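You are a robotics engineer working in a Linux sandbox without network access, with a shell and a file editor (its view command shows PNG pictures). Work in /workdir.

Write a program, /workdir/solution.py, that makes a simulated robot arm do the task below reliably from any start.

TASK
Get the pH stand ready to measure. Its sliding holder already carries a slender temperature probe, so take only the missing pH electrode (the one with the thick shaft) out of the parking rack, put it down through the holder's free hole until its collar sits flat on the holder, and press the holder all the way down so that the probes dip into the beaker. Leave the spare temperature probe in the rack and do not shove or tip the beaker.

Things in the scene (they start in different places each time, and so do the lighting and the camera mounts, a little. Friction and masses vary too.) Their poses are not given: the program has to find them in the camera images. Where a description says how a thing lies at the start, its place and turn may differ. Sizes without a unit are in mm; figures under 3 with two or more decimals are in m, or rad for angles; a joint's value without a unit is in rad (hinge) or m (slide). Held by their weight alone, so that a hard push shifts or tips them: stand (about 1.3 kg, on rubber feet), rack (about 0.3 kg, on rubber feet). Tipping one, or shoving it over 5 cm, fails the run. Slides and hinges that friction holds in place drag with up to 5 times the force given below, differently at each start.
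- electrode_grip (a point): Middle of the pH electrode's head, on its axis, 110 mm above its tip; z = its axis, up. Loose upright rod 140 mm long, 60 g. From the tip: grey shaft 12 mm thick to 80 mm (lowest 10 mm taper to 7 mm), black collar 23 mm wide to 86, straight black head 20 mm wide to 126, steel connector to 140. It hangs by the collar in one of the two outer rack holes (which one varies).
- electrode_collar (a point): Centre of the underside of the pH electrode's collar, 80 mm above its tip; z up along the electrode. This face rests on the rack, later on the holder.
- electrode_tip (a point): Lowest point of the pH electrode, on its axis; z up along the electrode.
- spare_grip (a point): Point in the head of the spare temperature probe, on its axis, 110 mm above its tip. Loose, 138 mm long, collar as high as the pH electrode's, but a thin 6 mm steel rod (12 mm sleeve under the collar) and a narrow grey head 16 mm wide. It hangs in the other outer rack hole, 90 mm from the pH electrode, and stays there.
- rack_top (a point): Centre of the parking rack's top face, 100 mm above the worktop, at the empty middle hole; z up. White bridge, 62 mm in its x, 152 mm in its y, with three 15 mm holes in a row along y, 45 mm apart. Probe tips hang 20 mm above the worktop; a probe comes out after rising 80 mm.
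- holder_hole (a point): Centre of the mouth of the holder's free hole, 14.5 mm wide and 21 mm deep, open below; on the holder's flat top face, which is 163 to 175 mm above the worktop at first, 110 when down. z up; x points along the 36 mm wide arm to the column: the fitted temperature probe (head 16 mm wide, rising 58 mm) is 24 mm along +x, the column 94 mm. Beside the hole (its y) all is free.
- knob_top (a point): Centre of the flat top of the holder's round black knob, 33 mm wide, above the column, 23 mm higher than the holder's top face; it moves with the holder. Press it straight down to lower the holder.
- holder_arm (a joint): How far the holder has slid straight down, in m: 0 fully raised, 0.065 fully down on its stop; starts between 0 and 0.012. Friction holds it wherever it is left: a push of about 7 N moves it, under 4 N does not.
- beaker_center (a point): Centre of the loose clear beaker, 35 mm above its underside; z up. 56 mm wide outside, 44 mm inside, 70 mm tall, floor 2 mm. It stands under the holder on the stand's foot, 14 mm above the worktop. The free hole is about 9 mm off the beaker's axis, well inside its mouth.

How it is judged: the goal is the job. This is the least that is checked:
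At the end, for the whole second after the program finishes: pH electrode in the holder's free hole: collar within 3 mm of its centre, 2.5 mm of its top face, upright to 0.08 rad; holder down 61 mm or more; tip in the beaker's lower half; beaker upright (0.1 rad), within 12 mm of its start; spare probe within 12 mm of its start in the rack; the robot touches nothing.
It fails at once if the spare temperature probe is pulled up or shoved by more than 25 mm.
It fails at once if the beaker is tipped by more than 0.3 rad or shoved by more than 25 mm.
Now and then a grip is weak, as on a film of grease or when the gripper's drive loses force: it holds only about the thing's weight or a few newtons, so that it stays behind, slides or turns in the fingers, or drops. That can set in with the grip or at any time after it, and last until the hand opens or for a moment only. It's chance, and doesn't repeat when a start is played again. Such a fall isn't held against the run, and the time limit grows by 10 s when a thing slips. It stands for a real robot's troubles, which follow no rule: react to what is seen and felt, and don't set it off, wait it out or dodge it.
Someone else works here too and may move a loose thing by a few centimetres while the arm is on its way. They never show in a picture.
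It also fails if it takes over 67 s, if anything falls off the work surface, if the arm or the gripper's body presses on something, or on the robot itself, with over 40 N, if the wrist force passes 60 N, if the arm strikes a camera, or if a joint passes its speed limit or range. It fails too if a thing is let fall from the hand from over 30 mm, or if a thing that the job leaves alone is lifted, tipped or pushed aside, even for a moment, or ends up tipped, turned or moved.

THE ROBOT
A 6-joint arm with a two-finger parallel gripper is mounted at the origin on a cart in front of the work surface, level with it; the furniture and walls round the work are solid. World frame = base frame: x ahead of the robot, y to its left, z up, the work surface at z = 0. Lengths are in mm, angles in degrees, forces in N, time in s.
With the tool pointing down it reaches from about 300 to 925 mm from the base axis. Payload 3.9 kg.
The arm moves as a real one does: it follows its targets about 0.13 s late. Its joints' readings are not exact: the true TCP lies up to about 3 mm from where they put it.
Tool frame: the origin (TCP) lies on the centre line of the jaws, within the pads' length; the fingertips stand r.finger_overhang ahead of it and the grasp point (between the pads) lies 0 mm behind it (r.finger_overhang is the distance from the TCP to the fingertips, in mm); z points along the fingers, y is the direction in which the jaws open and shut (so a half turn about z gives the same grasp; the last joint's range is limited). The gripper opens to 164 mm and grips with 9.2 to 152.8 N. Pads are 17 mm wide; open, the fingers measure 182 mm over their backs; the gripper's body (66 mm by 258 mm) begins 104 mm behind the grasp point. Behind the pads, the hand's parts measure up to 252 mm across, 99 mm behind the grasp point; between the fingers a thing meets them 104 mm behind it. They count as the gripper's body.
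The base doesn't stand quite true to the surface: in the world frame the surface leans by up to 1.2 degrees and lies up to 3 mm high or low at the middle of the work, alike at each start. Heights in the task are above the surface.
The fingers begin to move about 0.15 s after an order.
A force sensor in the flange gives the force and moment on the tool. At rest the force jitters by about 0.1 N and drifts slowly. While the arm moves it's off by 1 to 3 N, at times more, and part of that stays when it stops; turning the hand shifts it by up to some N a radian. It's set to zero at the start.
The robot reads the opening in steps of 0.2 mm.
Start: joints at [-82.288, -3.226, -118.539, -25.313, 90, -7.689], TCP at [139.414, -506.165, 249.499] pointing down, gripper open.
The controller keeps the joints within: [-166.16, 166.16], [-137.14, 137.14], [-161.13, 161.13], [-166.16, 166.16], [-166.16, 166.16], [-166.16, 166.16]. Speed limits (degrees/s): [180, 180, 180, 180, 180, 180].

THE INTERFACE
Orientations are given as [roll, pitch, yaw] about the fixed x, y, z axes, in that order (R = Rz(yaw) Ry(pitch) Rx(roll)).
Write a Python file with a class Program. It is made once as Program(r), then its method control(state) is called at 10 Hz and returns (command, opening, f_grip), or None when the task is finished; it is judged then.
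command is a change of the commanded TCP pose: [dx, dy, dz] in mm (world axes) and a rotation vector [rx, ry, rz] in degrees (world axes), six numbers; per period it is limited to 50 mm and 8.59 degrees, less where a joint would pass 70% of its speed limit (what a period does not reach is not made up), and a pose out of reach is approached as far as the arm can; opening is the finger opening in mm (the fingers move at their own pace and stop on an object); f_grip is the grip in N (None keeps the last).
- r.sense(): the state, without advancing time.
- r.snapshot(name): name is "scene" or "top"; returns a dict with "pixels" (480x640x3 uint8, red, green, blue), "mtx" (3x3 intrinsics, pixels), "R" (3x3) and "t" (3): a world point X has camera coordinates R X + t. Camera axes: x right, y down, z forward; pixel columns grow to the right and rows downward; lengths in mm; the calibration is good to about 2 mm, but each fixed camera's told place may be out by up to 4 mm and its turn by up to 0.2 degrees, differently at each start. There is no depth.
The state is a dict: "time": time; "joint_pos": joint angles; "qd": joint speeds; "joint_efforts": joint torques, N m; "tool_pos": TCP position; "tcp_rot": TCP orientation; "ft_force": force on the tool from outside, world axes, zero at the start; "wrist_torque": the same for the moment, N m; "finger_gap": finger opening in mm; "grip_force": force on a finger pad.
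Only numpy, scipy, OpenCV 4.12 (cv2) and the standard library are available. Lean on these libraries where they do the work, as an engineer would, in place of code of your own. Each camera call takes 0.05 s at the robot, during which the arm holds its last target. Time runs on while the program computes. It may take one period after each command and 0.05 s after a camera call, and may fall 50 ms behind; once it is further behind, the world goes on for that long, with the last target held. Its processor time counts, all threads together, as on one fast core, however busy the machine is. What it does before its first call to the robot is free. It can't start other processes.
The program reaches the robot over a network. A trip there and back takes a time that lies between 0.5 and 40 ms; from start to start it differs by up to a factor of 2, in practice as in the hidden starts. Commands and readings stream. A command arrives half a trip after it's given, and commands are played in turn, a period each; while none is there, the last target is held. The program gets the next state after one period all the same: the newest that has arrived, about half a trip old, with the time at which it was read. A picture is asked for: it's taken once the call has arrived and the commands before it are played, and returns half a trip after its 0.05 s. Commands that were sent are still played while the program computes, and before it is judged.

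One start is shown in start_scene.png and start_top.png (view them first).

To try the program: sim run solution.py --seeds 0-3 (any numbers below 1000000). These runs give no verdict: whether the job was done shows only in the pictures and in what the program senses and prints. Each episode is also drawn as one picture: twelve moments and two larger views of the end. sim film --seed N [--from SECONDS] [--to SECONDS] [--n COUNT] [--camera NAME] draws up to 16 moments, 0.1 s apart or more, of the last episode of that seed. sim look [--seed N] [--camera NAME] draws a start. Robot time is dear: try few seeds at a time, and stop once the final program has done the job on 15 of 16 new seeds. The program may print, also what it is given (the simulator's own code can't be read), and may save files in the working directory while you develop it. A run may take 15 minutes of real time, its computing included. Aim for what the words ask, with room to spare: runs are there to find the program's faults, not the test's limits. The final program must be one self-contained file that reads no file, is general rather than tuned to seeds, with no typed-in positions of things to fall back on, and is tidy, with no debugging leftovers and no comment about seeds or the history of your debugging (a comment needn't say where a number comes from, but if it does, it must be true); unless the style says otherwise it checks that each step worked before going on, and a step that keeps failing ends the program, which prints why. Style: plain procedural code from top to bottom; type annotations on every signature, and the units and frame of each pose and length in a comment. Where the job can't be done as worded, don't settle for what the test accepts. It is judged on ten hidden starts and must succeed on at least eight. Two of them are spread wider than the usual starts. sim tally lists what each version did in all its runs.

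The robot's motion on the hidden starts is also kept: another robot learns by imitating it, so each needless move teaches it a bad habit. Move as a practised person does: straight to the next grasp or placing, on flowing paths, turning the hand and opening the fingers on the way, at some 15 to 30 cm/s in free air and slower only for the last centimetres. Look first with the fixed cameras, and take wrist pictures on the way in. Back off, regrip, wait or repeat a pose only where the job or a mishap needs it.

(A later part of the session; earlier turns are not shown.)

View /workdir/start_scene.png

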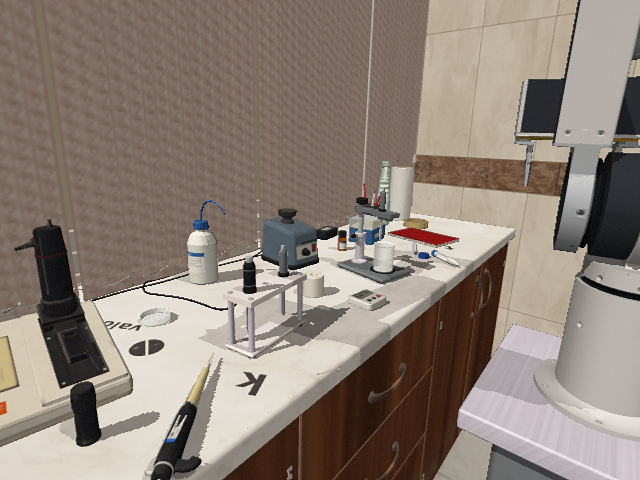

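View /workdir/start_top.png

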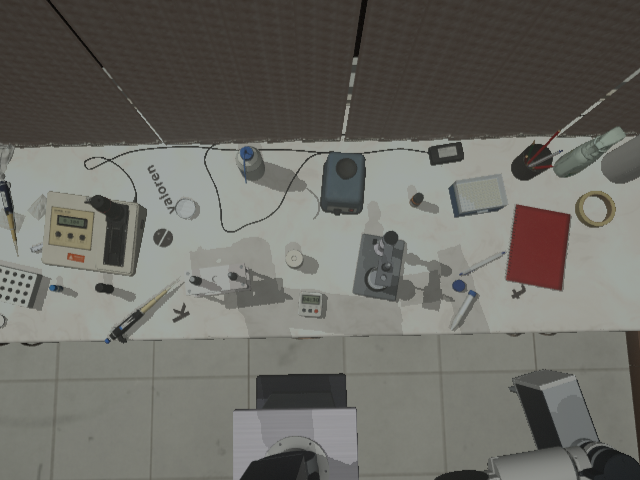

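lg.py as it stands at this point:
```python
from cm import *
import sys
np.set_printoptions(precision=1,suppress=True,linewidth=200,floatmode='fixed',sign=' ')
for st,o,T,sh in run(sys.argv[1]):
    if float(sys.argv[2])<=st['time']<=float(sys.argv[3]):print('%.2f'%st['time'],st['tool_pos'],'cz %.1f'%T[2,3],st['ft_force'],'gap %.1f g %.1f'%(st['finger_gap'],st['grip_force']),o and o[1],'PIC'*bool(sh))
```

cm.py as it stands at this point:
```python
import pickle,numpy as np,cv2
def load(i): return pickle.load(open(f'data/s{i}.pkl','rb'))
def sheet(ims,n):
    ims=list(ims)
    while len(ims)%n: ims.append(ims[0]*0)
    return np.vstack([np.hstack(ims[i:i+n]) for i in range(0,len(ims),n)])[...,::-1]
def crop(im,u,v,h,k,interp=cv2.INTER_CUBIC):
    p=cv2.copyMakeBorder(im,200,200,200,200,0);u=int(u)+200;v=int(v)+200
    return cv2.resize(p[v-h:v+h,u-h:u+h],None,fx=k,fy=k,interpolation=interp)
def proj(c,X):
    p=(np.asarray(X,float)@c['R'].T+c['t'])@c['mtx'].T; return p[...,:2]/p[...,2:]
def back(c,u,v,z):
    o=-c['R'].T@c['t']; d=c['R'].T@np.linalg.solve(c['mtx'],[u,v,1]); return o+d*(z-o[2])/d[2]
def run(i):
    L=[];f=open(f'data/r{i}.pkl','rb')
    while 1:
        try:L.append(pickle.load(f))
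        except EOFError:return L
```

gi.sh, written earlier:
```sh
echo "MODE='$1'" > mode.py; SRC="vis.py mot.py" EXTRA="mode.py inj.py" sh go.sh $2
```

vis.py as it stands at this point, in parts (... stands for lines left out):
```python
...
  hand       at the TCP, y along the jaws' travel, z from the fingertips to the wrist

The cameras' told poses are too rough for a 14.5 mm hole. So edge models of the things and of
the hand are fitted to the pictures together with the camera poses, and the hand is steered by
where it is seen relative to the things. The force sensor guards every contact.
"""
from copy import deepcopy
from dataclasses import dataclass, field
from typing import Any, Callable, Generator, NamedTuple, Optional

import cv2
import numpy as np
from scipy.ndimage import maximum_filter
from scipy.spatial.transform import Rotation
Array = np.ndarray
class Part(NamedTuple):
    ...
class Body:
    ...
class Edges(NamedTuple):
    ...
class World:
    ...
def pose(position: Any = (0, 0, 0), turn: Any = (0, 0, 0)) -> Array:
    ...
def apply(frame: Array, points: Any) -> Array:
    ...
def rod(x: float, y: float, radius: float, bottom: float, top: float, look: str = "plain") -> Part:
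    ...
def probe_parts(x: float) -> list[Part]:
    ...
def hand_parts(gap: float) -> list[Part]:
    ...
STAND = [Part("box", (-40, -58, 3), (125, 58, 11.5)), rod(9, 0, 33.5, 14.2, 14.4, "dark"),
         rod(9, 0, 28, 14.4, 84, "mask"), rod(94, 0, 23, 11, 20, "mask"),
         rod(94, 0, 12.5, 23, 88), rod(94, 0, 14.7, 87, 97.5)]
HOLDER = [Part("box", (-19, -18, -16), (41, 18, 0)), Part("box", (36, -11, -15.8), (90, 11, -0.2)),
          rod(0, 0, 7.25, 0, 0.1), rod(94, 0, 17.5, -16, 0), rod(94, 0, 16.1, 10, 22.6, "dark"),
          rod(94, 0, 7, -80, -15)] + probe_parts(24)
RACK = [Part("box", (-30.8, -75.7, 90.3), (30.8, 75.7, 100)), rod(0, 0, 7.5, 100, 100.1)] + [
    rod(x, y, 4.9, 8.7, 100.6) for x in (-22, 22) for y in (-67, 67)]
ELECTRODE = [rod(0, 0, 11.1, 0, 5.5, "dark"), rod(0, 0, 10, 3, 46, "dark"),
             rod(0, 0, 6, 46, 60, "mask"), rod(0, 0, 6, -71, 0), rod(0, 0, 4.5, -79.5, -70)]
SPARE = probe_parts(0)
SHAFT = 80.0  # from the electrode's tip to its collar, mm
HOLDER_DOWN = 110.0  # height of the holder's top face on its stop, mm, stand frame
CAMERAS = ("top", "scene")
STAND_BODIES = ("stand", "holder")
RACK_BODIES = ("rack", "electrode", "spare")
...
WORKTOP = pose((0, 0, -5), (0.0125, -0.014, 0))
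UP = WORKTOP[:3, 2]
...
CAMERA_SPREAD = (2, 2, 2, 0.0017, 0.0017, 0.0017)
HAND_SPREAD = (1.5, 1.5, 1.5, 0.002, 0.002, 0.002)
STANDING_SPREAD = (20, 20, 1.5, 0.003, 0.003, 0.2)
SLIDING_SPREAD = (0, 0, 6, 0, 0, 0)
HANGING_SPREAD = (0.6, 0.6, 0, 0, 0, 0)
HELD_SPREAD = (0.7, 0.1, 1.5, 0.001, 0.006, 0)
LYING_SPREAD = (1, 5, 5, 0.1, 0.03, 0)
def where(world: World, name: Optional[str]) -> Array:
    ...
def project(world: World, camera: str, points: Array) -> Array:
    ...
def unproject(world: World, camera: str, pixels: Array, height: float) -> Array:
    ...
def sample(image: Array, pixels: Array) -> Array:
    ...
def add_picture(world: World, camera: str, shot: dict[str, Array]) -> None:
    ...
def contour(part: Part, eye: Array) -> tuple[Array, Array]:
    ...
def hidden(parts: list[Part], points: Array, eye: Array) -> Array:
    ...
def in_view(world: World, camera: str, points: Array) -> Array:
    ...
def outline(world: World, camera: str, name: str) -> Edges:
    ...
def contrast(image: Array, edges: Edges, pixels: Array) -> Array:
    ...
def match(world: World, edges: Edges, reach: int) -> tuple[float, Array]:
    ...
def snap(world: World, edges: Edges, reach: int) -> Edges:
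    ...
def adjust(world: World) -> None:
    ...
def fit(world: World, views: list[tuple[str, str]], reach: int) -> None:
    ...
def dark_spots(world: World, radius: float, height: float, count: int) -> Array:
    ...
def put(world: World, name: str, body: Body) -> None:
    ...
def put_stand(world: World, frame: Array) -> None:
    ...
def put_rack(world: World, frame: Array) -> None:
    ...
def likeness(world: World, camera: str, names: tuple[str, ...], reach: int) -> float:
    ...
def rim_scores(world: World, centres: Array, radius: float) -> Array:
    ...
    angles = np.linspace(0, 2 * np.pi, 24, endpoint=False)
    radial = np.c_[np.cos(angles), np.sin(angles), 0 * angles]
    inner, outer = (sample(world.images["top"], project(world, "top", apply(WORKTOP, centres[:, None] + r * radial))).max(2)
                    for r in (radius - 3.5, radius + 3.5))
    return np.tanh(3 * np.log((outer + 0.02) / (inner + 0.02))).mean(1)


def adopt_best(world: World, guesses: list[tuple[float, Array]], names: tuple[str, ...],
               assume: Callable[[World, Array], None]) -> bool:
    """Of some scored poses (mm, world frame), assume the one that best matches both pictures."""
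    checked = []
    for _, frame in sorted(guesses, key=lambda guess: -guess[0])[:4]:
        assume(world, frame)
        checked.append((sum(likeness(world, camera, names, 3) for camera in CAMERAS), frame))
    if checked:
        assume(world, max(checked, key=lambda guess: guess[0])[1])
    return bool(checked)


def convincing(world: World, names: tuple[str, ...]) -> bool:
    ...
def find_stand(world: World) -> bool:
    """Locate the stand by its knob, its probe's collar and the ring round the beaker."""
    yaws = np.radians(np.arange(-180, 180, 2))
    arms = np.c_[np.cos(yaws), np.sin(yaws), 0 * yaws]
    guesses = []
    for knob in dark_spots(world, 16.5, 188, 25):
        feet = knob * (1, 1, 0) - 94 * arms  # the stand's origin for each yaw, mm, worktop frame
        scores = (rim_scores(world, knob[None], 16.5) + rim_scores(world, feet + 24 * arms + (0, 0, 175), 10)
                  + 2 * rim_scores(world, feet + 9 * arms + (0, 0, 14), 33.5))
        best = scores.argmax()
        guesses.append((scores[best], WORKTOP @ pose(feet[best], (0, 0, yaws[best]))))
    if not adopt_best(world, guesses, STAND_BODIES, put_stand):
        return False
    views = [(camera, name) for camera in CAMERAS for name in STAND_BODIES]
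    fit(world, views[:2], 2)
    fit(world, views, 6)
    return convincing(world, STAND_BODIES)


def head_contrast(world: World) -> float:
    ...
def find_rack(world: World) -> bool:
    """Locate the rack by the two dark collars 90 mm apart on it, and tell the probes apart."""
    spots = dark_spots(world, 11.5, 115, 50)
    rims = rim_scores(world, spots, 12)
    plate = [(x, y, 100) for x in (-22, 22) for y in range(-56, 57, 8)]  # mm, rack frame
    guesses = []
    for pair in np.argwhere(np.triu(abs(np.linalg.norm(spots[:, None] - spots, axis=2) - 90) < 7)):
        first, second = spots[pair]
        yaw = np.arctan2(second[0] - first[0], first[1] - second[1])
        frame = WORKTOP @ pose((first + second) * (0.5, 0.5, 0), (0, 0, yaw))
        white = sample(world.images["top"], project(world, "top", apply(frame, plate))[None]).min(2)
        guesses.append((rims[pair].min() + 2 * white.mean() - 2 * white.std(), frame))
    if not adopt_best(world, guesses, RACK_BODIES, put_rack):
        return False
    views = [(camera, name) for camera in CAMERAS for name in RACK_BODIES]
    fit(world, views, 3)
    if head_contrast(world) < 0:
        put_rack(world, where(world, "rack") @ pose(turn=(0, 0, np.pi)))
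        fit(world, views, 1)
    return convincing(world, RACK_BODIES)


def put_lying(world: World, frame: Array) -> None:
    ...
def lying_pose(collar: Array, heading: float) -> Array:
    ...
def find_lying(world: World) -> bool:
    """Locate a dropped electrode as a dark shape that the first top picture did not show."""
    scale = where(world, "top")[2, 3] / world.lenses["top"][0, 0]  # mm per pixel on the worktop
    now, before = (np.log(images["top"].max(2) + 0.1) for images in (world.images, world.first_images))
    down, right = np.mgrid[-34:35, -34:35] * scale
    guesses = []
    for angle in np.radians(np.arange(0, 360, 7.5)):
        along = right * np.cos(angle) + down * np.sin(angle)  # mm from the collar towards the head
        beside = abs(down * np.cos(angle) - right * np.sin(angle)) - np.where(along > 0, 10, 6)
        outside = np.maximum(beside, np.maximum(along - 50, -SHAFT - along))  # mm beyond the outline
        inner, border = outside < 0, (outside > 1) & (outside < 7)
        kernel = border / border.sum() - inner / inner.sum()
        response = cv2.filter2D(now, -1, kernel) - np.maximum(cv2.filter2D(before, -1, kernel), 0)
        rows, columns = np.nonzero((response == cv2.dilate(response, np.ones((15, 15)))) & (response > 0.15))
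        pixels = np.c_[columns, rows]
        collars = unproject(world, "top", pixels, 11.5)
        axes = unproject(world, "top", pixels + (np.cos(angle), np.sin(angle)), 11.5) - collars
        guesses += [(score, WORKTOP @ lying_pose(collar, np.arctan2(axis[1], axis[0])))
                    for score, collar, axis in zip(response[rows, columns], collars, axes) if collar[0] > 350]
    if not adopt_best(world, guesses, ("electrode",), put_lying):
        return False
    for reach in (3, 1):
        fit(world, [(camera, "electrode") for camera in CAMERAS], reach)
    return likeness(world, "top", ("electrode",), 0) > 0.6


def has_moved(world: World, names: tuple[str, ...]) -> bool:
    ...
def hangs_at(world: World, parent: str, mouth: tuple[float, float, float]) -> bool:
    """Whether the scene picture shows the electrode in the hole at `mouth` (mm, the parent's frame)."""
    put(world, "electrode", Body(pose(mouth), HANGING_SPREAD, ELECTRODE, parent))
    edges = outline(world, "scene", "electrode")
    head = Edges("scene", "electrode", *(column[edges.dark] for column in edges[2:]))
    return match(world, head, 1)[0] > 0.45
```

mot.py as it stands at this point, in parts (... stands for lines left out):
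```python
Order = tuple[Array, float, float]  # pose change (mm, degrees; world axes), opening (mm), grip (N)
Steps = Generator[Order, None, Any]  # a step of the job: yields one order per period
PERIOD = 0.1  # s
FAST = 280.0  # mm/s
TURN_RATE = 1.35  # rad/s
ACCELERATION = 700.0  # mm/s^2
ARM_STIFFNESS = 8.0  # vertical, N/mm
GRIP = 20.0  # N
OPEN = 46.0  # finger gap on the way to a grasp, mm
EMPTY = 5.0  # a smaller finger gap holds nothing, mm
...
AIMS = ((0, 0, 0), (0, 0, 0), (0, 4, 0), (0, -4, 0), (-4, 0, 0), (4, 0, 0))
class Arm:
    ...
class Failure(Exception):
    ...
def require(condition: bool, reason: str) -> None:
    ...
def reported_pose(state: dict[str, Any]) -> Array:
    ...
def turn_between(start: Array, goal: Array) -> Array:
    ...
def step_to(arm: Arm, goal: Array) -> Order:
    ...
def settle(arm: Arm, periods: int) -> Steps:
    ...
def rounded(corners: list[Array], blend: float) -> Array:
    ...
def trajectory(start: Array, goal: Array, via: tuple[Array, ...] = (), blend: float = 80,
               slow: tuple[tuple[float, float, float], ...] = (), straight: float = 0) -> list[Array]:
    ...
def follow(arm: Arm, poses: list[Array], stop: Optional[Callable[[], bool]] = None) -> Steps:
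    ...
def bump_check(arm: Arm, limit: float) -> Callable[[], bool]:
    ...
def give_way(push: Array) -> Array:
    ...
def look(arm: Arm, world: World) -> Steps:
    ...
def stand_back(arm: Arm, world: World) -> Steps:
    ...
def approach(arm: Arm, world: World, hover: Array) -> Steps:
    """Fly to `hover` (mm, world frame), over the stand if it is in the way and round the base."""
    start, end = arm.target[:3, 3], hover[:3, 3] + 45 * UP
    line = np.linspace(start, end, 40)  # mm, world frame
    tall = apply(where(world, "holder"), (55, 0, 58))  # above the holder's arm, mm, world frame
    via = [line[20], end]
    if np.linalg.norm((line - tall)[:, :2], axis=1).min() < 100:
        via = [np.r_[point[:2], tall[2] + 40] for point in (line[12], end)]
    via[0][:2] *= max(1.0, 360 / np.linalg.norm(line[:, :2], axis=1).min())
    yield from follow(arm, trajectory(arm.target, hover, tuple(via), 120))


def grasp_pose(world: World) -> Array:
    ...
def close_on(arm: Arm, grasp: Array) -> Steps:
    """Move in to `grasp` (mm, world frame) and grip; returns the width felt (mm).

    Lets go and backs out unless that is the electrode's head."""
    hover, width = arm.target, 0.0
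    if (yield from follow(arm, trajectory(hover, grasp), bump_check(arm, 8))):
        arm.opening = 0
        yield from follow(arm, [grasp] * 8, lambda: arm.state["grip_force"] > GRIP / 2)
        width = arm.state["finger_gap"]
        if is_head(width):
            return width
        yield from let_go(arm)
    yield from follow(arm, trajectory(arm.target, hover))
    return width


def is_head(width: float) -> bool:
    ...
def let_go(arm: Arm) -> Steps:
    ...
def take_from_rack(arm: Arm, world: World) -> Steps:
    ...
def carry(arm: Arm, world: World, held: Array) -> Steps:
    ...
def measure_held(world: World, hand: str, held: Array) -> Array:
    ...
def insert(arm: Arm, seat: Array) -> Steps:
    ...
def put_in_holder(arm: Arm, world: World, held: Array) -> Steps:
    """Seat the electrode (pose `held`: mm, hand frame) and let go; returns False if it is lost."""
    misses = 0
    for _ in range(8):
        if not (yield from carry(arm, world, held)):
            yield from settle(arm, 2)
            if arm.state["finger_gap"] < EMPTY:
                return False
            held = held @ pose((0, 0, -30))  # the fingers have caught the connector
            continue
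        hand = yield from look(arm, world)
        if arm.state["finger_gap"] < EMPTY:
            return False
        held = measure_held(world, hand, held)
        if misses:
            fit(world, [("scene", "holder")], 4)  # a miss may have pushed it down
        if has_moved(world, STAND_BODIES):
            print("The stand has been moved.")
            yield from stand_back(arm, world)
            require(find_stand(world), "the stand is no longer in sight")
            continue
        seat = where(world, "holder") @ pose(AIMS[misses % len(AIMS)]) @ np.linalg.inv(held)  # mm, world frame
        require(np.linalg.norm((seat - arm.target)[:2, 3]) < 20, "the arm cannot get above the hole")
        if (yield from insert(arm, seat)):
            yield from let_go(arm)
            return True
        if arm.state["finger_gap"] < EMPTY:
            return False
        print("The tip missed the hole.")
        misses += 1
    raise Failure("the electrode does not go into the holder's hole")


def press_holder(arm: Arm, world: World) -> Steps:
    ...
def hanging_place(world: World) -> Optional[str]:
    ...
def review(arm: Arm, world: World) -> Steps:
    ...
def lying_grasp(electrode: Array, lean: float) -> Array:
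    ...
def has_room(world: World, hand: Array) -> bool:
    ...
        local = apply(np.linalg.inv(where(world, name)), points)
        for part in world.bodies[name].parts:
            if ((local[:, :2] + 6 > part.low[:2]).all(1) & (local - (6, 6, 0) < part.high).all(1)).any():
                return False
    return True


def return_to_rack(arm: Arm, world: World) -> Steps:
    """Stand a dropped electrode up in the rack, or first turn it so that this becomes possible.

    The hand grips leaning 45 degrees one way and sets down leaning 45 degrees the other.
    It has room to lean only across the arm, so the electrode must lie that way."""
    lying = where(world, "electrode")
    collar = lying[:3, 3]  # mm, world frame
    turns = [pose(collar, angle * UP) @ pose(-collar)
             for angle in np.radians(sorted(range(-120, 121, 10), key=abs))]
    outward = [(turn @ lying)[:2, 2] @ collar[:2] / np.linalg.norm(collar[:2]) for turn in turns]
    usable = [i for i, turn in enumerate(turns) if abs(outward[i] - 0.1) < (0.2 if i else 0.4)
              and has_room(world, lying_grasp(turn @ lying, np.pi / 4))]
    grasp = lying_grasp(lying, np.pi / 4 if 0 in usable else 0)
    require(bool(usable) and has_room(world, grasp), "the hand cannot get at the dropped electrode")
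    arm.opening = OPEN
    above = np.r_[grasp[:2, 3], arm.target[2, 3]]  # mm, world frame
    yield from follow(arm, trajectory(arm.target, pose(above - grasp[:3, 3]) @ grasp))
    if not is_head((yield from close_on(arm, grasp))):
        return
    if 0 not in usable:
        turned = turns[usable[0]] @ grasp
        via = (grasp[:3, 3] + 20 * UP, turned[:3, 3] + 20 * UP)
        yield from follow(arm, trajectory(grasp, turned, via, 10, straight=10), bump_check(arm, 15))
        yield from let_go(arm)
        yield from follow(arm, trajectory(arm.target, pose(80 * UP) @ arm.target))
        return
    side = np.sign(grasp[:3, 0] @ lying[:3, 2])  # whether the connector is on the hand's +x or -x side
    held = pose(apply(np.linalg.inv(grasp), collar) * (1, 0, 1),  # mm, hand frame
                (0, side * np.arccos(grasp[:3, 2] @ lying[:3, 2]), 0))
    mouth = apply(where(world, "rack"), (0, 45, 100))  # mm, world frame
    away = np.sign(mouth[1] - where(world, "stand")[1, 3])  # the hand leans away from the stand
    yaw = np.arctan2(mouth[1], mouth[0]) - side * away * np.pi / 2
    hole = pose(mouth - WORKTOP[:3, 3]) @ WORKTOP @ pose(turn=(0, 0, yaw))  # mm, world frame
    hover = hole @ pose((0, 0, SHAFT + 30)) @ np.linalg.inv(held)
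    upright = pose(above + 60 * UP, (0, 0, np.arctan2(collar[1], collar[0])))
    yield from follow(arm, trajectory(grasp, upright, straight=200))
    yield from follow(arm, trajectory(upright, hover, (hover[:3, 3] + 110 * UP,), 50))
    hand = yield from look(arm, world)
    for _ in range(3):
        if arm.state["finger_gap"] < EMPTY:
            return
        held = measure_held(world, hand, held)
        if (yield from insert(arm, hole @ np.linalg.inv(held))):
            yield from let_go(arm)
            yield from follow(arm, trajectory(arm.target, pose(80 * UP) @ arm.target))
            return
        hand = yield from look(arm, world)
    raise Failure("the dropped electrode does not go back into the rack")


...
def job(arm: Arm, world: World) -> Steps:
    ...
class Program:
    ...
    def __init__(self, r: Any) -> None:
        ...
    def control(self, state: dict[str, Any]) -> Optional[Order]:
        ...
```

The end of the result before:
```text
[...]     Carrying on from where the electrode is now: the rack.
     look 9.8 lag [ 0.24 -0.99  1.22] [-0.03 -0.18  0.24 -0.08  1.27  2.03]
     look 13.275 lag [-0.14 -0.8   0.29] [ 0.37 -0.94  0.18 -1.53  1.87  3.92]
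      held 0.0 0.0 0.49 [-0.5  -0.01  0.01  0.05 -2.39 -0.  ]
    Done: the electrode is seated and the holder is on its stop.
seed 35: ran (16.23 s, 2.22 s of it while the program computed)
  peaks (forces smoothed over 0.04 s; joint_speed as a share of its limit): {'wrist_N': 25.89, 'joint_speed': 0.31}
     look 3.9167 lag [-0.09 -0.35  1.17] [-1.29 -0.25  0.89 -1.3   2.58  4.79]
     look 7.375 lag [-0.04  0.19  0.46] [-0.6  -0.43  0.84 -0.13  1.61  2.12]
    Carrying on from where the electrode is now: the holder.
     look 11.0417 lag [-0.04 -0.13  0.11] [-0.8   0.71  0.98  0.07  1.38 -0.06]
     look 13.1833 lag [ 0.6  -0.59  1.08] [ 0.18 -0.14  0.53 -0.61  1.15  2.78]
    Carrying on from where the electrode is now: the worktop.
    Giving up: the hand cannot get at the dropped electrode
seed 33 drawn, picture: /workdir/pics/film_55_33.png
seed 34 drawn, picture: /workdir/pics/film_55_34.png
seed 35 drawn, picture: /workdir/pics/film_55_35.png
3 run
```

```bash
cd /workdir; export OMP_NUM_THREADS=1; python3 lg.py 34 4.2 8.8; python3 lg.py 35 5.5 11; cat > t7.py <<'E'
from cm import *
import sys
A=[]
for i in sys.argv[1:]:
    S=[s for l in run(i) for s in l[3]]
    t=[s for s in S if s[0]=='top'][-1];c=[s for s in S if s[0]=='scene'][-1]
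    A+=[cv2.resize(t[1]['pixels'][120:360,140:520],None,fx=2.4,fy=2.4),cv2.resize(c[1]['pixels'][160:400,130:510],None,fx=2.4,fy=2.4)]
cv2.imwrite('pics/a.png',sheet(A,2))
E
python3 t7.py 33 35
```

View /workdir/pics/a.png

```text
4.21 [ 456.2 -123.4  125.7] cz 125.6 [ 1.0 -0.4  0.0] gap 35.6 g 0.0 0 
4.31 [ 456.3 -123.4  125.7] cz 125.6 [ 0.4  0.1  0.5] gap 21.3 g 0.7 0 
4.41 [ 456.2 -123.3  125.6] cz 128.9 [ 1.1 -0.2  0.6] gap 19.5 g 20.0 0 
4.51 [ 456.3 -123.3  125.6] cz 138.6 [ 1.2  0.0 -0.3] gap 19.5 g 20.0 0 
4.61 [ 455.2 -122.9  126.1] cz 154.8 [ 0.7 -0.5 -2.2] gap 20.0 g 1.5 0 
4.71 [ 455.0 -122.8  132.1] cz 177.5 [ 1.7 -0.5 -2.1] gap 20.0 g 1.3 0 
4.81 [ 455.2 -122.8  144.3] cz 204.4 [ 1.1 -0.1 -2.4] gap 20.0 g 1.3 0 
4.91 [ 455.2 -123.0  162.6] cz 204.4 [ 1.3 -0.3 -1.7] gap 13.2 g 0.0 0 
5.01 [ 455.5 -123.4  186.0] cz 204.4 [ 0.4 -0.5  1.1] gap 3.5 g 0.0 0 
5.11 [ 455.8 -123.8  200.2] cz 204.4 [ 0.8  0.0  2.2] gap 0.4 g 0.0 0 
5.21 [ 455.0 -123.6  202.9] cz 204.4 [ 1.1 -0.3 -0.5] gap 0.4 g 0.0 0 
5.31 [ 454.6 -123.7  203.3] cz 207.6 [ 1.2 -0.6 -0.7] gap 0.4 g 0.0 46.0 PIC
5.67 [ 454.8 -124.3  204.1] cz 217.6 [ 1.5 -0.7 -0.9] gap 0.4 g 0.0 46.0 
5.78 [ 454.7 -124.3  205.8] cz 215.5 [ 1.1 -0.5 -1.4] gap 0.7 g 0.0 46.0 
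5.88 [ 454.7 -124.4  211.9] cz 198.8 [ 1.0 -0.0  0.4] gap 10.8 g 0.0 46.0 
5.97 [ 455.3 -124.6  215.6] cz 188.8 [ 0.5 -0.4  0.3] gap 24.7 g 0.0 46.0 
6.08 [ 456.3 -125.0  209.0] cz 185.5 [ 1.1 -0.0  1.0] gap 24.3 g 0.0 46.0 
6.17 [ 455.8 -124.8  197.2] cz 185.5 [ 1.5 -0.1 -2.2] gap 24.1 g 0.0 46.0 
6.28 [ 455.6 -124.7  189.7] cz 185.5 [ 1.2 -0.5 -1.1] gap 24.3 g 0.0 46.0 
6.38 [ 455.5 -124.6  186.9] cz 182.0 [ 1.2 -0.5 -0.2] gap 34.3 g 0.0 46.0 PIC
6.73 [ 455.5 -124.1  185.6] cz 172.0 [ 1.1 -0.4  0.6] gap 46.0 g 0.0 46.0 
6.83 [ 455.6 -124.1  183.9] cz 155.4 [ 0.9 -0.1  1.5] gap 46.0 g 0.0 46.0 
6.93 [ 455.9 -124.0  177.5] cz 138.7 [ 0.5 -0.2  1.3] gap 46.0 g 0.0 46.0 
7.03 [ 456.2 -123.9  165.1] cz 128.7 [ 0.9  0.3  0.8] gap 46.0 g 0.0 46.0 
7.13 [ 456.2 -123.5  149.3] cz 125.4 [ 1.4 -0.4 -0.7] gap 46.0 g 0.0 46.0 
7.23 [ 455.9 -123.1  136.0] cz 125.4 [ 0.5 -0.2 -1.3] gap 46.0 g 0.0 0 
7.33 [ 455.7 -122.9  128.4] cz 125.4 [ 1.2 -0.0 -1.1] gap 46.0 g 0.0 0 
7.43 [ 456.0 -122.9  126.1] cz 125.4 [ 1.3  0.2 -0.2] gap 45.8 g 0.0 0 
7.53 [ 456.2 -123.0  125.8] cz 125.4 [ 1.0  0.0  0.6] gap 35.6 g 0.0 0 
7.63 [ 456.3 -123.0  125.7] cz 125.4 [ 0.8 -0.1  0.6] gap 21.3 g 0.0 0 
7.73 [ 456.3 -123.0  125.7] cz 128.7 [ 0.9  0.5  0.9] gap 19.5 g 20.0 0 
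7.83 [ 456.3 -123.0  125.7] cz 138.4 [ 1.5  0.3  0.0] gap 19.5 g 20.0 0 
7.93 [ 455.2 -122.7  126.2] cz 154.6 [ 0.9 -0.1 -1.6] gap 20.0 g 1.3 0 
8.03 [ 455.0 -122.6  132.1] cz 177.4 [ 1.3 -0.1 -2.0] gap 20.0 g 1.1 0 
8.13 [ 455.2 -122.7  144.3] cz 204.3 [ 1.4 -0.7 -2.0] gap 20.0 g 1.1 0 
8.23 [ 455.2 -122.8  162.7] cz 204.3 [-0.1 -0.8 -2.7] gap 13.9 g 0.0 0 
8.33 [ 455.4 -123.2  186.1] cz 204.3 [ 1.4 -0.1  1.8] gap 3.5 g 0.0 0 
8.43 [ 455.8 -123.6  200.4] cz 204.3 [ 0.6  0.1  2.8] gap 0.4 g 0.0 0 
8.53 [ 455.0 -123.4  203.0] cz 204.3 [ 1.2 -0.0 -0.0] gap 0.4 g 0.0 0 
8.63 [ 454.6 -123.5  203.4] cz 207.6 [ 1.1  0.0 -0.9] gap 0.4 g 0.0 46.0 PIC
5.58 [ 464.2  126.2  148.7] cz 209.8 [ 1.3  1.9 -2.4] gap 19.5 g 20.0 0 
5.68 [ 464.2  126.1  167.3] cz 236.9 [ 2.5  2.7 -1.6] gap 19.5 g 20.0 0 
5.78 [ 464.2  126.1  191.3] cz 263.1 [ 1.3  2.4 -2.2] gap 19.5 g 20.0 0 
5.88 [ 464.1  125.3  217.8] cz 285.3 [ 1.6  2.3 -1.2] gap 19.5 g 20.0 0 
5.98 [ 463.5  121.6  244.4] cz 298.4 [ 2.5  3.8 -0.7] gap 19.5 g 20.0 0 
6.08 [ 462.5  111.5  268.8] cz 302.8 [ 1.5  5.3  0.0] gap 19.5 g 20.0 0 
6.18 [ 460.8   93.3  287.2] cz 302.7 [ 1.2  4.4  1.0] gap 19.5 g 20.0 0 
6.28 [ 458.7   69.5  297.2] cz 302.3 [ 1.9  3.1 -0.1] gap 19.5 g 20.0 0 
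6.38 [ 456.7   43.3  301.2] cz 302.0 [ 1.3  2.7 -0.2] gap 19.5 g 20.0 0 
6.48 [ 454.9   16.4  302.3] cz 301.6 [ 1.1  3.2  0.4] gap 19.7 g 6.6 0 
6.58 [452.7 -10.7 302.1] cz 301.2 [ 1.7  2.9  0.3] gap 23.4 g 0.0 0 
6.68 [450.4 -37.7 301.7] cz 300.9 [ 2.2  2.1 -1.6] gap 23.9 g 0.0 0 
6.78 [447.5 -64.6 300.8] cz 300.6 [ 1.8  3.5 -0.9] gap 23.9 g 0.0 0 
6.88 [445.3 -91.3 299.8] cz 300.6 [ 1.1  2.7 -0.4] gap 13.7 g 0.0 0 
6.98 [ 445.1 -117.8  299.5] cz 300.6 [ 1.7 -1.2 -0.6] gap 2.4 g 0.0 0 
7.08 [ 444.9 -131.8  299.2] cz 300.6 [ 1.8 -0.0  0.3] gap 0.4 g 0.0 0 
7.18 [ 445.1 -135.4  299.3] cz 300.6 [ 2.1  2.3 -0.3] gap 0.4 g 0.0 0 
7.28 [ 445.3 -136.2  299.5] cz 298.8 [ 2.2  2.9 -0.1] gap 0.4 g 0.0 0 PIC
7.65 [ 445.5 -137.0  299.5] cz 295.6 [ 1.6  2.9 -0.3] gap 0.4 g 0.0 0 
7.75 [ 447.1 -137.8  299.1] cz 290.2 [ 0.8  3.0  1.0] gap 0.4 g 0.0 0 
7.85 [ 452.8 -140.5  297.2] cz 282.6 [-0.1  2.8  0.4] gap 0.4 g 0.0 0 
7.95 [ 463.9 -145.0  293.2] cz 273.8 [-0.1  2.8  1.3] gap 0.4 g 0.0 0 
8.05 [ 480.8 -151.7  287.3] cz 263.4 [ 0.7  2.9  0.7] gap 0.4 g 0.0 0 
8.15 [ 502.2 -160.2  279.5] cz 242.1 [ 1.6  2.3  0.9] gap 0.4 g 0.0 0 
8.25 [ 525.3 -169.3  270.1] cz 222.0 [ 2.2  2.3  2.1] gap 0.4 g 0.0 0 
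8.35 [ 543.9 -176.5  254.6] cz 208.6 [ 3.5  1.3  0.9] gap 0.4 g 0.0 0 
8.45 [ 553.1 -179.8  235.7] cz 201.7 [ 2.9  2.5  0.0] gap 0.4 g 0.0 0 
8.55 [ 555.4 -180.3  218.7] cz 196.9 [ 2.1  2.2 -1.8] gap 0.4 g 0.0 0 
8.65 [ 555.9 -180.2  207.7] cz 188.9 [ 1.8  2.5 -0.6] gap 0.4 g 0.0 0 
8.75 [ 556.0 -180.1  200.9] cz 180.9 [ 1.9  2.4  0.7] gap 0.4 g 0.0 0 
8.85 [ 556.5 -180.2  195.0] cz 172.9 [-3.9  3.7 10.5] gap 0.4 g 5.0 0 
8.95 [ 556.6 -180.1  187.4] cz 164.9 [-5.1  4.0 10.6] gap 0.4 g 5.1 0 
9.05 [ 556.5 -180.0  179.4] cz 156.8 [-4.1  3.6 11.1] gap 0.4 g 5.1 0 
9.15 [ 556.6 -179.8  171.5] cz 150.9 [-3.0  3.5 10.4] gap 0.4 g 5.1 0 
9.25 [ 556.6 -179.7  163.6] cz 147.9 [-1.9  3.6 10.6] gap 0.4 g 5.0 0 
9.35 [ 556.6 -179.6  156.8] cz 146.5 [-0.4  3.5  9.7] gap 0.4 g 4.9 0 
9.45 [ 556.6 -179.5  152.2] cz 145.7 [ 0.5  3.3  9.8] gap 0.4 g 4.7 0 
9.55 [ 556.6 -179.5  149.6] cz 145.0 [ 1.0  3.1  9.7] gap 0.4 g 4.6 0 
9.65 [ 556.7 -179.4  148.3] cz 144.3 [ 1.1  2.5  9.6] gap 0.4 g 4.6 0 
9.75 [ 556.6 -179.5  147.4] cz 143.6 [ 0.8  2.8  9.3] gap 0.4 g 4.5 0 
9.85 [ 556.7 -179.4  146.7] cz 142.9 [ 0.4  2.6  9.4] gap 0.4 g 4.5 0 
9.95 [ 556.7 -179.4  146.0] cz 142.2 [ 0.4  2.8  9.4] gap 0.4 g 4.5 0 
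10.05 [ 556.7 -179.4  145.3] cz 141.5 [ 1.0  2.9  8.9] gap 0.4 g 4.5 0 
10.15 [ 556.9 -179.5  145.0] cz 144.3 [-5.2  5.1 19.1] gap 0.4 g 9.3 0 
10.25 [ 557.2 -179.6  144.9] cz 152.7 [-8.7  6.3 24.0] gap 0.4 g 12.0 0 
10.35 [ 556.8 -179.4  145.0] cz 165.3 [  0.2   2.5  12.3] gap 0.4 g 6.3 0 
10.45 [ 554.4 -178.3  147.0] cz 173.7 [ 0.6  2.5 -2.1] gap 0.4 g 0.0 0 
10.55 [ 554.4 -178.3  156.5] cz 176.5 [ 0.9  2.6 -0.4] gap 0.4 g 0.0 0 
10.65 [ 554.8 -178.5  166.9] cz 176.5 [ 2.2  2.6  0.3] gap 0.4 g 0.0 0 PIC
10.85 [ 554.6 -178.4  175.5] cz 176.5 [ 1.8  2.3  0.5] gap 0.4 g 0.0 0 
10.95 [ 554.4 -178.3  175.9] cz 180.1 [ 1.8  2.8 -0.4] gap 0.4 g 0.0 0 PIC
```

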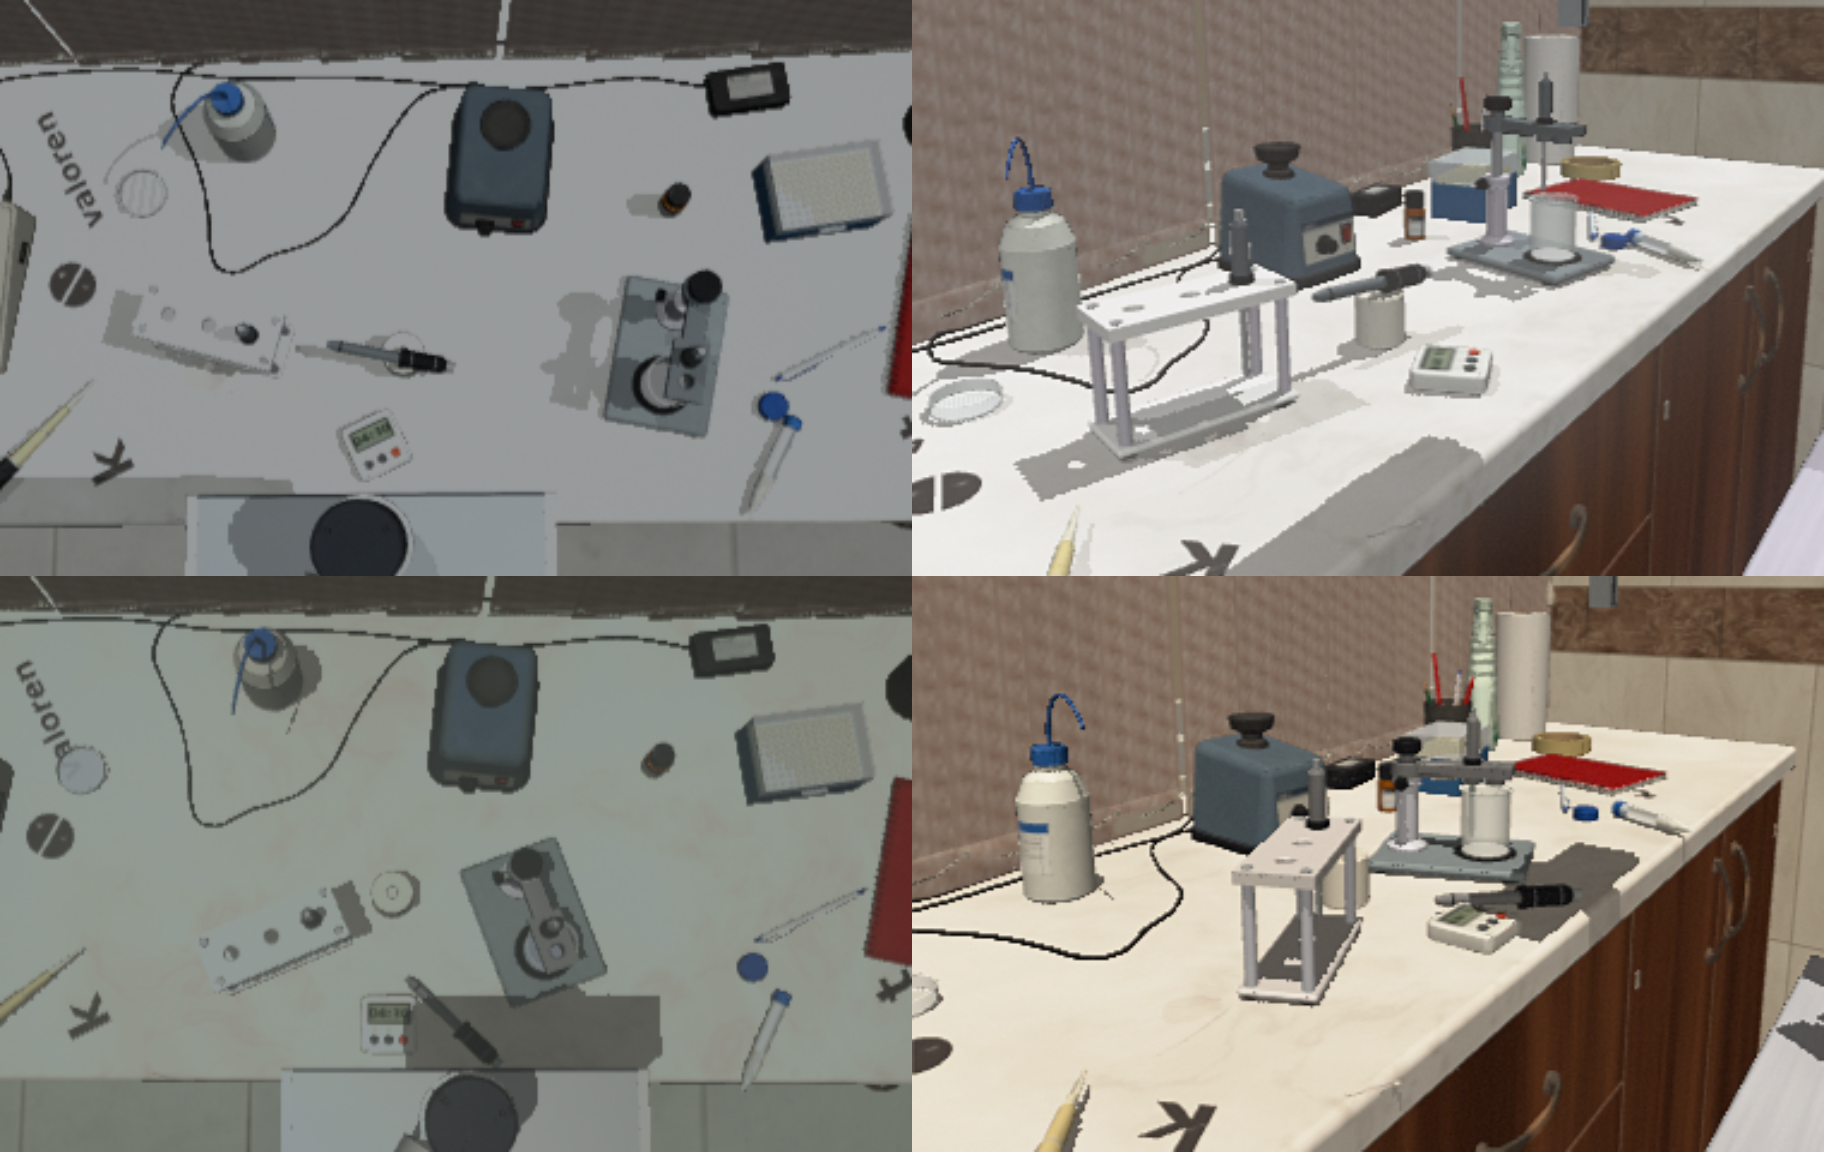

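```bash
cd /workdir; export OMP_NUM_THREADS=1; python3 - <<'E'
def rep(s,L):
    for a,b in L:
        assert a in s,a
        s=s.replace(a,b)
    return s
s=open('vis.py').read()
s=rep(s,[('from dataclasses import dataclass, field','from dataclasses import dataclass, field, replace'),
('''    return match(world, head, 1)[0] > 0.45
''','''    score = match(world, head, 1)[0]
    # The holder was empty in the first picture, so a match there is only dark clutter behind it.
    clutter = match(replace(world, images=world.first_images), head, 1)[0] if parent == "holder" else 0
    return score > max(0.45, clutter + 0.1)
'''),
('''    for reach in (3, 1):
        fit(world, [(camera, "electrode")''','''    # It may lie on top of something: try it at several heights along the top camera's ray.
    level = where(world, "electrode")
    ray = (where(world, "top") - level)[:3, 3]  # mm, world axes
    raised = [pose(ray * height / ray[2]) @ level for height in range(0, 105, 8)]
    adopt_best(world, raised, ("electrode",), put_lying)
    for reach in (3, 1):
        fit(world, [(camera, "electrode")'''),
('def adopt_best(world: World, guesses: list[tuple[float, Array]],','''def shortlist(guesses: list[tuple[float, Array]]) -> list[Array]:
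    """The four best of some scored poses (mm, world frame)."""
    return [frame for _, frame in sorted(guesses, key=lambda guess: -guess[0])[:4]]


def adopt_best(world: World, frames: list[Array],'''),('Of some scored poses (mm, world frame), assume','Of some poses (mm, world frame), assume'),
('    for _, frame in sorted(guesses, key=lambda guess: -guess[0])[:4]:\n','    for frame in frames:\n'),('adopt_best(world, guesses,','adopt_best(world, shortlist(guesses),'),
('kernel = border / border.sum() - inner / inner.sum()','kernel = (border / border.sum() - inner / inner.sum()).astype(np.float32)')])
open('vis.py','w').write(s)
s=open('mot.py').read()
a=s.index('def return_to_rack');b=s.index('    side = np.sign(grasp')
s=s[:a]+'''def plan_pickup(world: World, lying: Array) -> tuple[float, float]:
    """The least turn of the electrode at `lying` (mm, world frame) that allows a leaning grip, and that lean; rad.

    The hand has room to lean only across the arm, neither back to the base nor out to the wall."""
    collar = lying[:3, 3]  # mm, world frame
    outward = collar[:2] / np.linalg.norm(collar[:2])
    upright = lying_grasp(lying, 0)
    wrist = np.arctan2(upright[1, 0], upright[0, 0]) - np.arctan2(outward[1], outward[0])  # rad
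    turns = sorted(range(-170, 171, 10), key=abs) if has_room(world, upright) else [0]  # degrees
    for turn in np.radians(turns):
        turned = pose(collar, turn * UP) @ pose(-collar) @ lying
        for lean in np.radians([45, 35] if turn else [45, 35, 25]):
            grasp = lying_grasp(turned, lean)
            across = abs(grasp[:2, 2] @ outward - 0.09) < (0.2 if turn else 0.31)
            if across and abs(wrist + turn) < 2.5 and has_room(world, grasp):
                return turn, lean
    raise Failure("the hand cannot get at the dropped electrode")


def leave(arm: Arm) -> Steps:
    """Let go and rise clear."""
    yield from let_go(arm)
    yield from follow(arm, trajectory(arm.target, pose(80 * UP) @ arm.target))


def recover_dropped(arm: Arm, world: World) -> Steps:
    """Return a dropped electrode to the rack, or first turn it where it lies so that this is possible."""
    lying = where(world, "electrode")
    turn, lean = plan_pickup(world, lying)
    grasp = lying_grasp(lying, 0 if turn else lean)
    arm.opening = OPEN
    yield from follow(arm, trajectory(arm.target, pose((0, 0, arm.target[2, 3] - grasp[2, 3])) @ grasp))
    if not is_head((yield from close_on(arm, grasp))):
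        return
    if turn:
        turned = pose(lying[:3, 3], turn * UP) @ pose(-lying[:3, 3]) @ grasp  # mm, world frame
        via = (grasp[:3, 3] + 25 * UP, turned[:3, 3] + 25 * UP)
        yield from follow(arm, trajectory(grasp, turned, via, 10, straight=15), bump_check(arm, 25))
        yield from leave(arm)
    else:
        yield from put_in_rack(arm, world, lying)


def put_in_rack(arm: Arm, world: World, lying: Array) -> Steps:
    """Raise the electrode gripped at `lying` (mm, world frame) and hang it up, leaning the other way."""
    grasp, collar = arm.target, lying[:3, 3]  # mm, world frame
'''+s[b:]
s=rep(s,[('pose(above + 60 * UP, (0','pose((*collar[:2], 350), (0'),('''            yield from let_go(arm)
            yield from follow(arm, trajectory(arm.target, pose(80 * UP) @ arm.target))
''','''            yield from leave(arm)
'''),
('''    yield from follow(arm, trajectory(arm.target, hover, tuple(via), 120))''','''    overhead = np.linalg.norm((end - start)[:2]) < 15
    yield from follow(arm, trajectory(arm.target, hover, () if overhead else tuple(via), 120))''')])
open('mot.py','w').write(s)
E
sh gi.sh drop 33,35-37
```

```text
seed 33: stopped at 9.42 s: the program stopped with an error, or used up its computing time (9.42 s, 0.5 s of it while the program computed)
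  peaks (forces smoothed over 0.04 s; joint_speed as a share of its limit): {'wrist_N': 3.65, 'joint_speed': 0.26}
    Traceback (most recent call last):
      File "/workdir/dbg.py", line 1038, in control
        o=B2.control(s,st)
      File "/workdir/dbg.py", line 1027, in control
        o=Base.control(s,st)
      File "/workdir/dbg.py", line 1011, in control
        return next(self.steps, None)
      File "/workdir/dbg.py", line 985, in job
        yield from return_to_rack(arm, world)
                   ^^^^^^^^^^^^^^
    NameError: name 'return_to_rack' is not defined
     look 4.325 lag [ 0.02 -0.46  1.19] [-0.9  -0.98  1.15 -1.85  0.37  0.9 ]
     look 7.775 lag [0.23 0.12 0.65] [-0.64 -0.21  0.46 -1.72  1.78  2.3 ]
     look 9.3083 lag [ 0.33 -0.3   0.51] [-0.16  0.17  0.57 -0.68  1.24  3.4 ]
    Carrying on from where the electrode is now: the worktop.
seed 35: stopped at 8.97 s: the program stopped with an error, or used up its computing time (8.97 s, 0.53 s of it while the program computed)
  peaks (forces smoothed over 0.04 s; joint_speed as a share of its limit): {'wrist_N': 3.61, 'joint_speed': 0.33}
    Traceback (most recent call last):
      File "/workdir/dbg.py", line 1038, in control
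        o=B2.control(s,st)
      File "/workdir/dbg.py", line 1027, in control
        o=Base.control(s,st)
      File "/workdir/dbg.py", line 1011, in control
        return next(self.steps, None)
      File "/workdir/dbg.py", line 985, in job
        yield from return_to_rack(arm, world)
                   ^^^^^^^^^^^^^^
    NameError: name 'return_to_rack' is not defined
     look 3.9417 lag [-0.09 -0.4   1.16] [-1.28 -0.23  0.89 -1.29  2.48  4.76]
     look 7.4083 lag [-0.04  0.18  0.46] [-0.66 -0.4   0.83 -0.11  1.69  2.22]
     look 8.8667 lag [ 0.43 -0.47  0.67] [-0.08 -0.44  0.63 -0.13  1.    2.58]
    Carrying on from where the electrode is now: the worktop.
seed 36: ran (48.4 s, 2.74 s of it while the program computed)
  peaks (forces smoothed over 0.04 s; joint_speed as a share of its limit): {'wrist_N': 3.6, 'joint_speed': 0.29}
     look 3.0333 lag [ 0.05 -0.46  1.18] [-1.05  0.14  0.3  -0.41  1.74  2.7 ]
     look 6.475 lag [-0.15 -0.75  0.41] [-0.29 -0.51  0.68 -2.51  1.98  1.8 ]
    Carrying on from where the electrode is now: the rack.
     look 8.625 lag [ 0.11 -0.77  1.15] [-0.72  0.71  0.26  0.02  1.64  1.44]
    The fingers closed to 0.4 mm, which is not the electrode's head.
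     look 11.2667 lag [-0.07  0.03 -0.19] [-0.61  0.16  0.31 -0.69  1.79  2.05]
     look 13.3083 lag [ 0.58 -0.54  1.  ] [ 0.03  0.31  0.15 -0.26  1.21  3.11]
    Carrying on from where the electrode is now: the rack.
     look 15.1917 lag [ 0.1  -0.8   1.04] [-0.58  0.06  0.06 -0.95  2.13  0.79]
    The fingers closed to 0.4 mm, which is not the electrode's head.
     look 17.85 lag [ 0.01  0.12 -0.18] [-0.46  0.08  0.31 -0.32  1.7   0.97]
     look 19.9083 lag [ 0.5  -0.67  1.04] [ 0.13  0.1  -0.06  0.26  0.99  1.9 ]
    Carrying on from where the electrode is now: the rack.
     look 21.7917 lag [ 0.03 -0.83  1.04] [-0.47  0.11  0.09 -0.39  1.84  0.82]
    The fingers closed to 0.4 mm, which is not the electrode's head.
     look 24.4583 lag [ 0.04  0.21 -0.23] [-0.38  0.11  0.4  -0.18  1.24  0.85]
     look 26.525 lag [ 0.52 -0.71  1.03] [ 0.3   0.21 -0.16  0.46  0.59  2.2 ]
    Carrying on from where the electrode is now: the rack.
     look 28.4417 lag [ 0.06 -0.82  1.05] [-0.43 -0.03  0.16 -0.09  1.72  0.49]
    The fingers closed to 0.4 mm, which is not the electrode's head.
     look 31.1333 lag [ 0.04  0.21 -0.24] [-0.34 -0.    0.39 -0.3   1.32  0.42]
     look 33.2167 lag [ 0.51 -0.67  1.05] [ 0.29  0.11 -0.3   0.23  0.79  1.57]
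    Carrying on from where the electrode is now: the rack.
     look 35.1417 lag [ 0.08 -0.8   1.02] [-0.41 -0.02  0.17  0.08  1.62  0.53]
    The fingers closed to 0.4 mm, which is not the electrode's head.
     look 37.85 lag [ 0.02  0.17 -0.2 ] [-0.33  0.    0.31 -0.28  1.44  0.38]
     look 39.9667 lag [ 0.51 -0.69  1.06] [ 0.35  0.17 -0.39  0.2   0.71  1.79]
    Carrying on from where the electrode is now: the rack.
     look 41.9 lag [ 0.04 -0.84  1.05] [-0.41  0.1   0.21  0.15  1.69  0.63]
    The fingers closed to 0.4 mm, which is not the electrode's head.
     look 44.6333 lag [ 0.03  0.15 -0.22] [-0.3  -0.09  0.4  -0.46  1.26  0.32]
     look 46.775 lag [ 0.56 -0.67  1.07] [ 0.31  0.23 -0.45  0.21  0.62  1.37]
    Carrying on from where the electrode is now: the rack.
    Giving up: too many mishaps; the electrode was last seen at the rack
seed 37: stopped at 8.82 s: the program stopped with an error, or used up its computing time (8.82 s, 0.49 s of it while the program computed)
  peaks (forces smoothed over 0.04 s; joint_speed as a share of its limit): {'wrist_N': 3.62, 'joint_speed': 0.3}
    Traceback (most recent call last):
      File "/workdir/dbg.py", line 1038, in control
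        o=B2.control(s,st)
      File "/workdir/dbg.py", line 1027, in control
        o=Base.control(s,st)
      File "/workdir/dbg.py", line 1011, in control
        return next(self.steps, None)
      File "/workdir/dbg.py", line 985, in job
        yield from return_to_rack(arm, world)
                   ^^^^^^^^^^^^^^
    NameError: name 'return_to_rack' is not defined
     look 4.025 lag [-0.08 -0.43  1.16] [ 0.46  0.37  0.58 -2.32  1.99  3.8 ]
     look 7.475 lag [ 0.23 -0.12  0.61] [ 0.43  0.42  0.29 -1.    2.52  1.96]
     look 8.725 lag [ 0.33 -0.37  0.53] [ 0.3   0.6   0.13 -1.07  0.46  1.86]
    Carrying on from where the electrode is now: the worktop.
seed 33 drawn, picture: /workdir/pics/film_59_33.png
seed 35 drawn, picture: /workdir/pics/film_59_35.png
seed 36 drawn, picture: /workdir/pics/film_59_36.png
seed 37 drawn, picture: /workdir/pics/film_59_37.png
4 run
```

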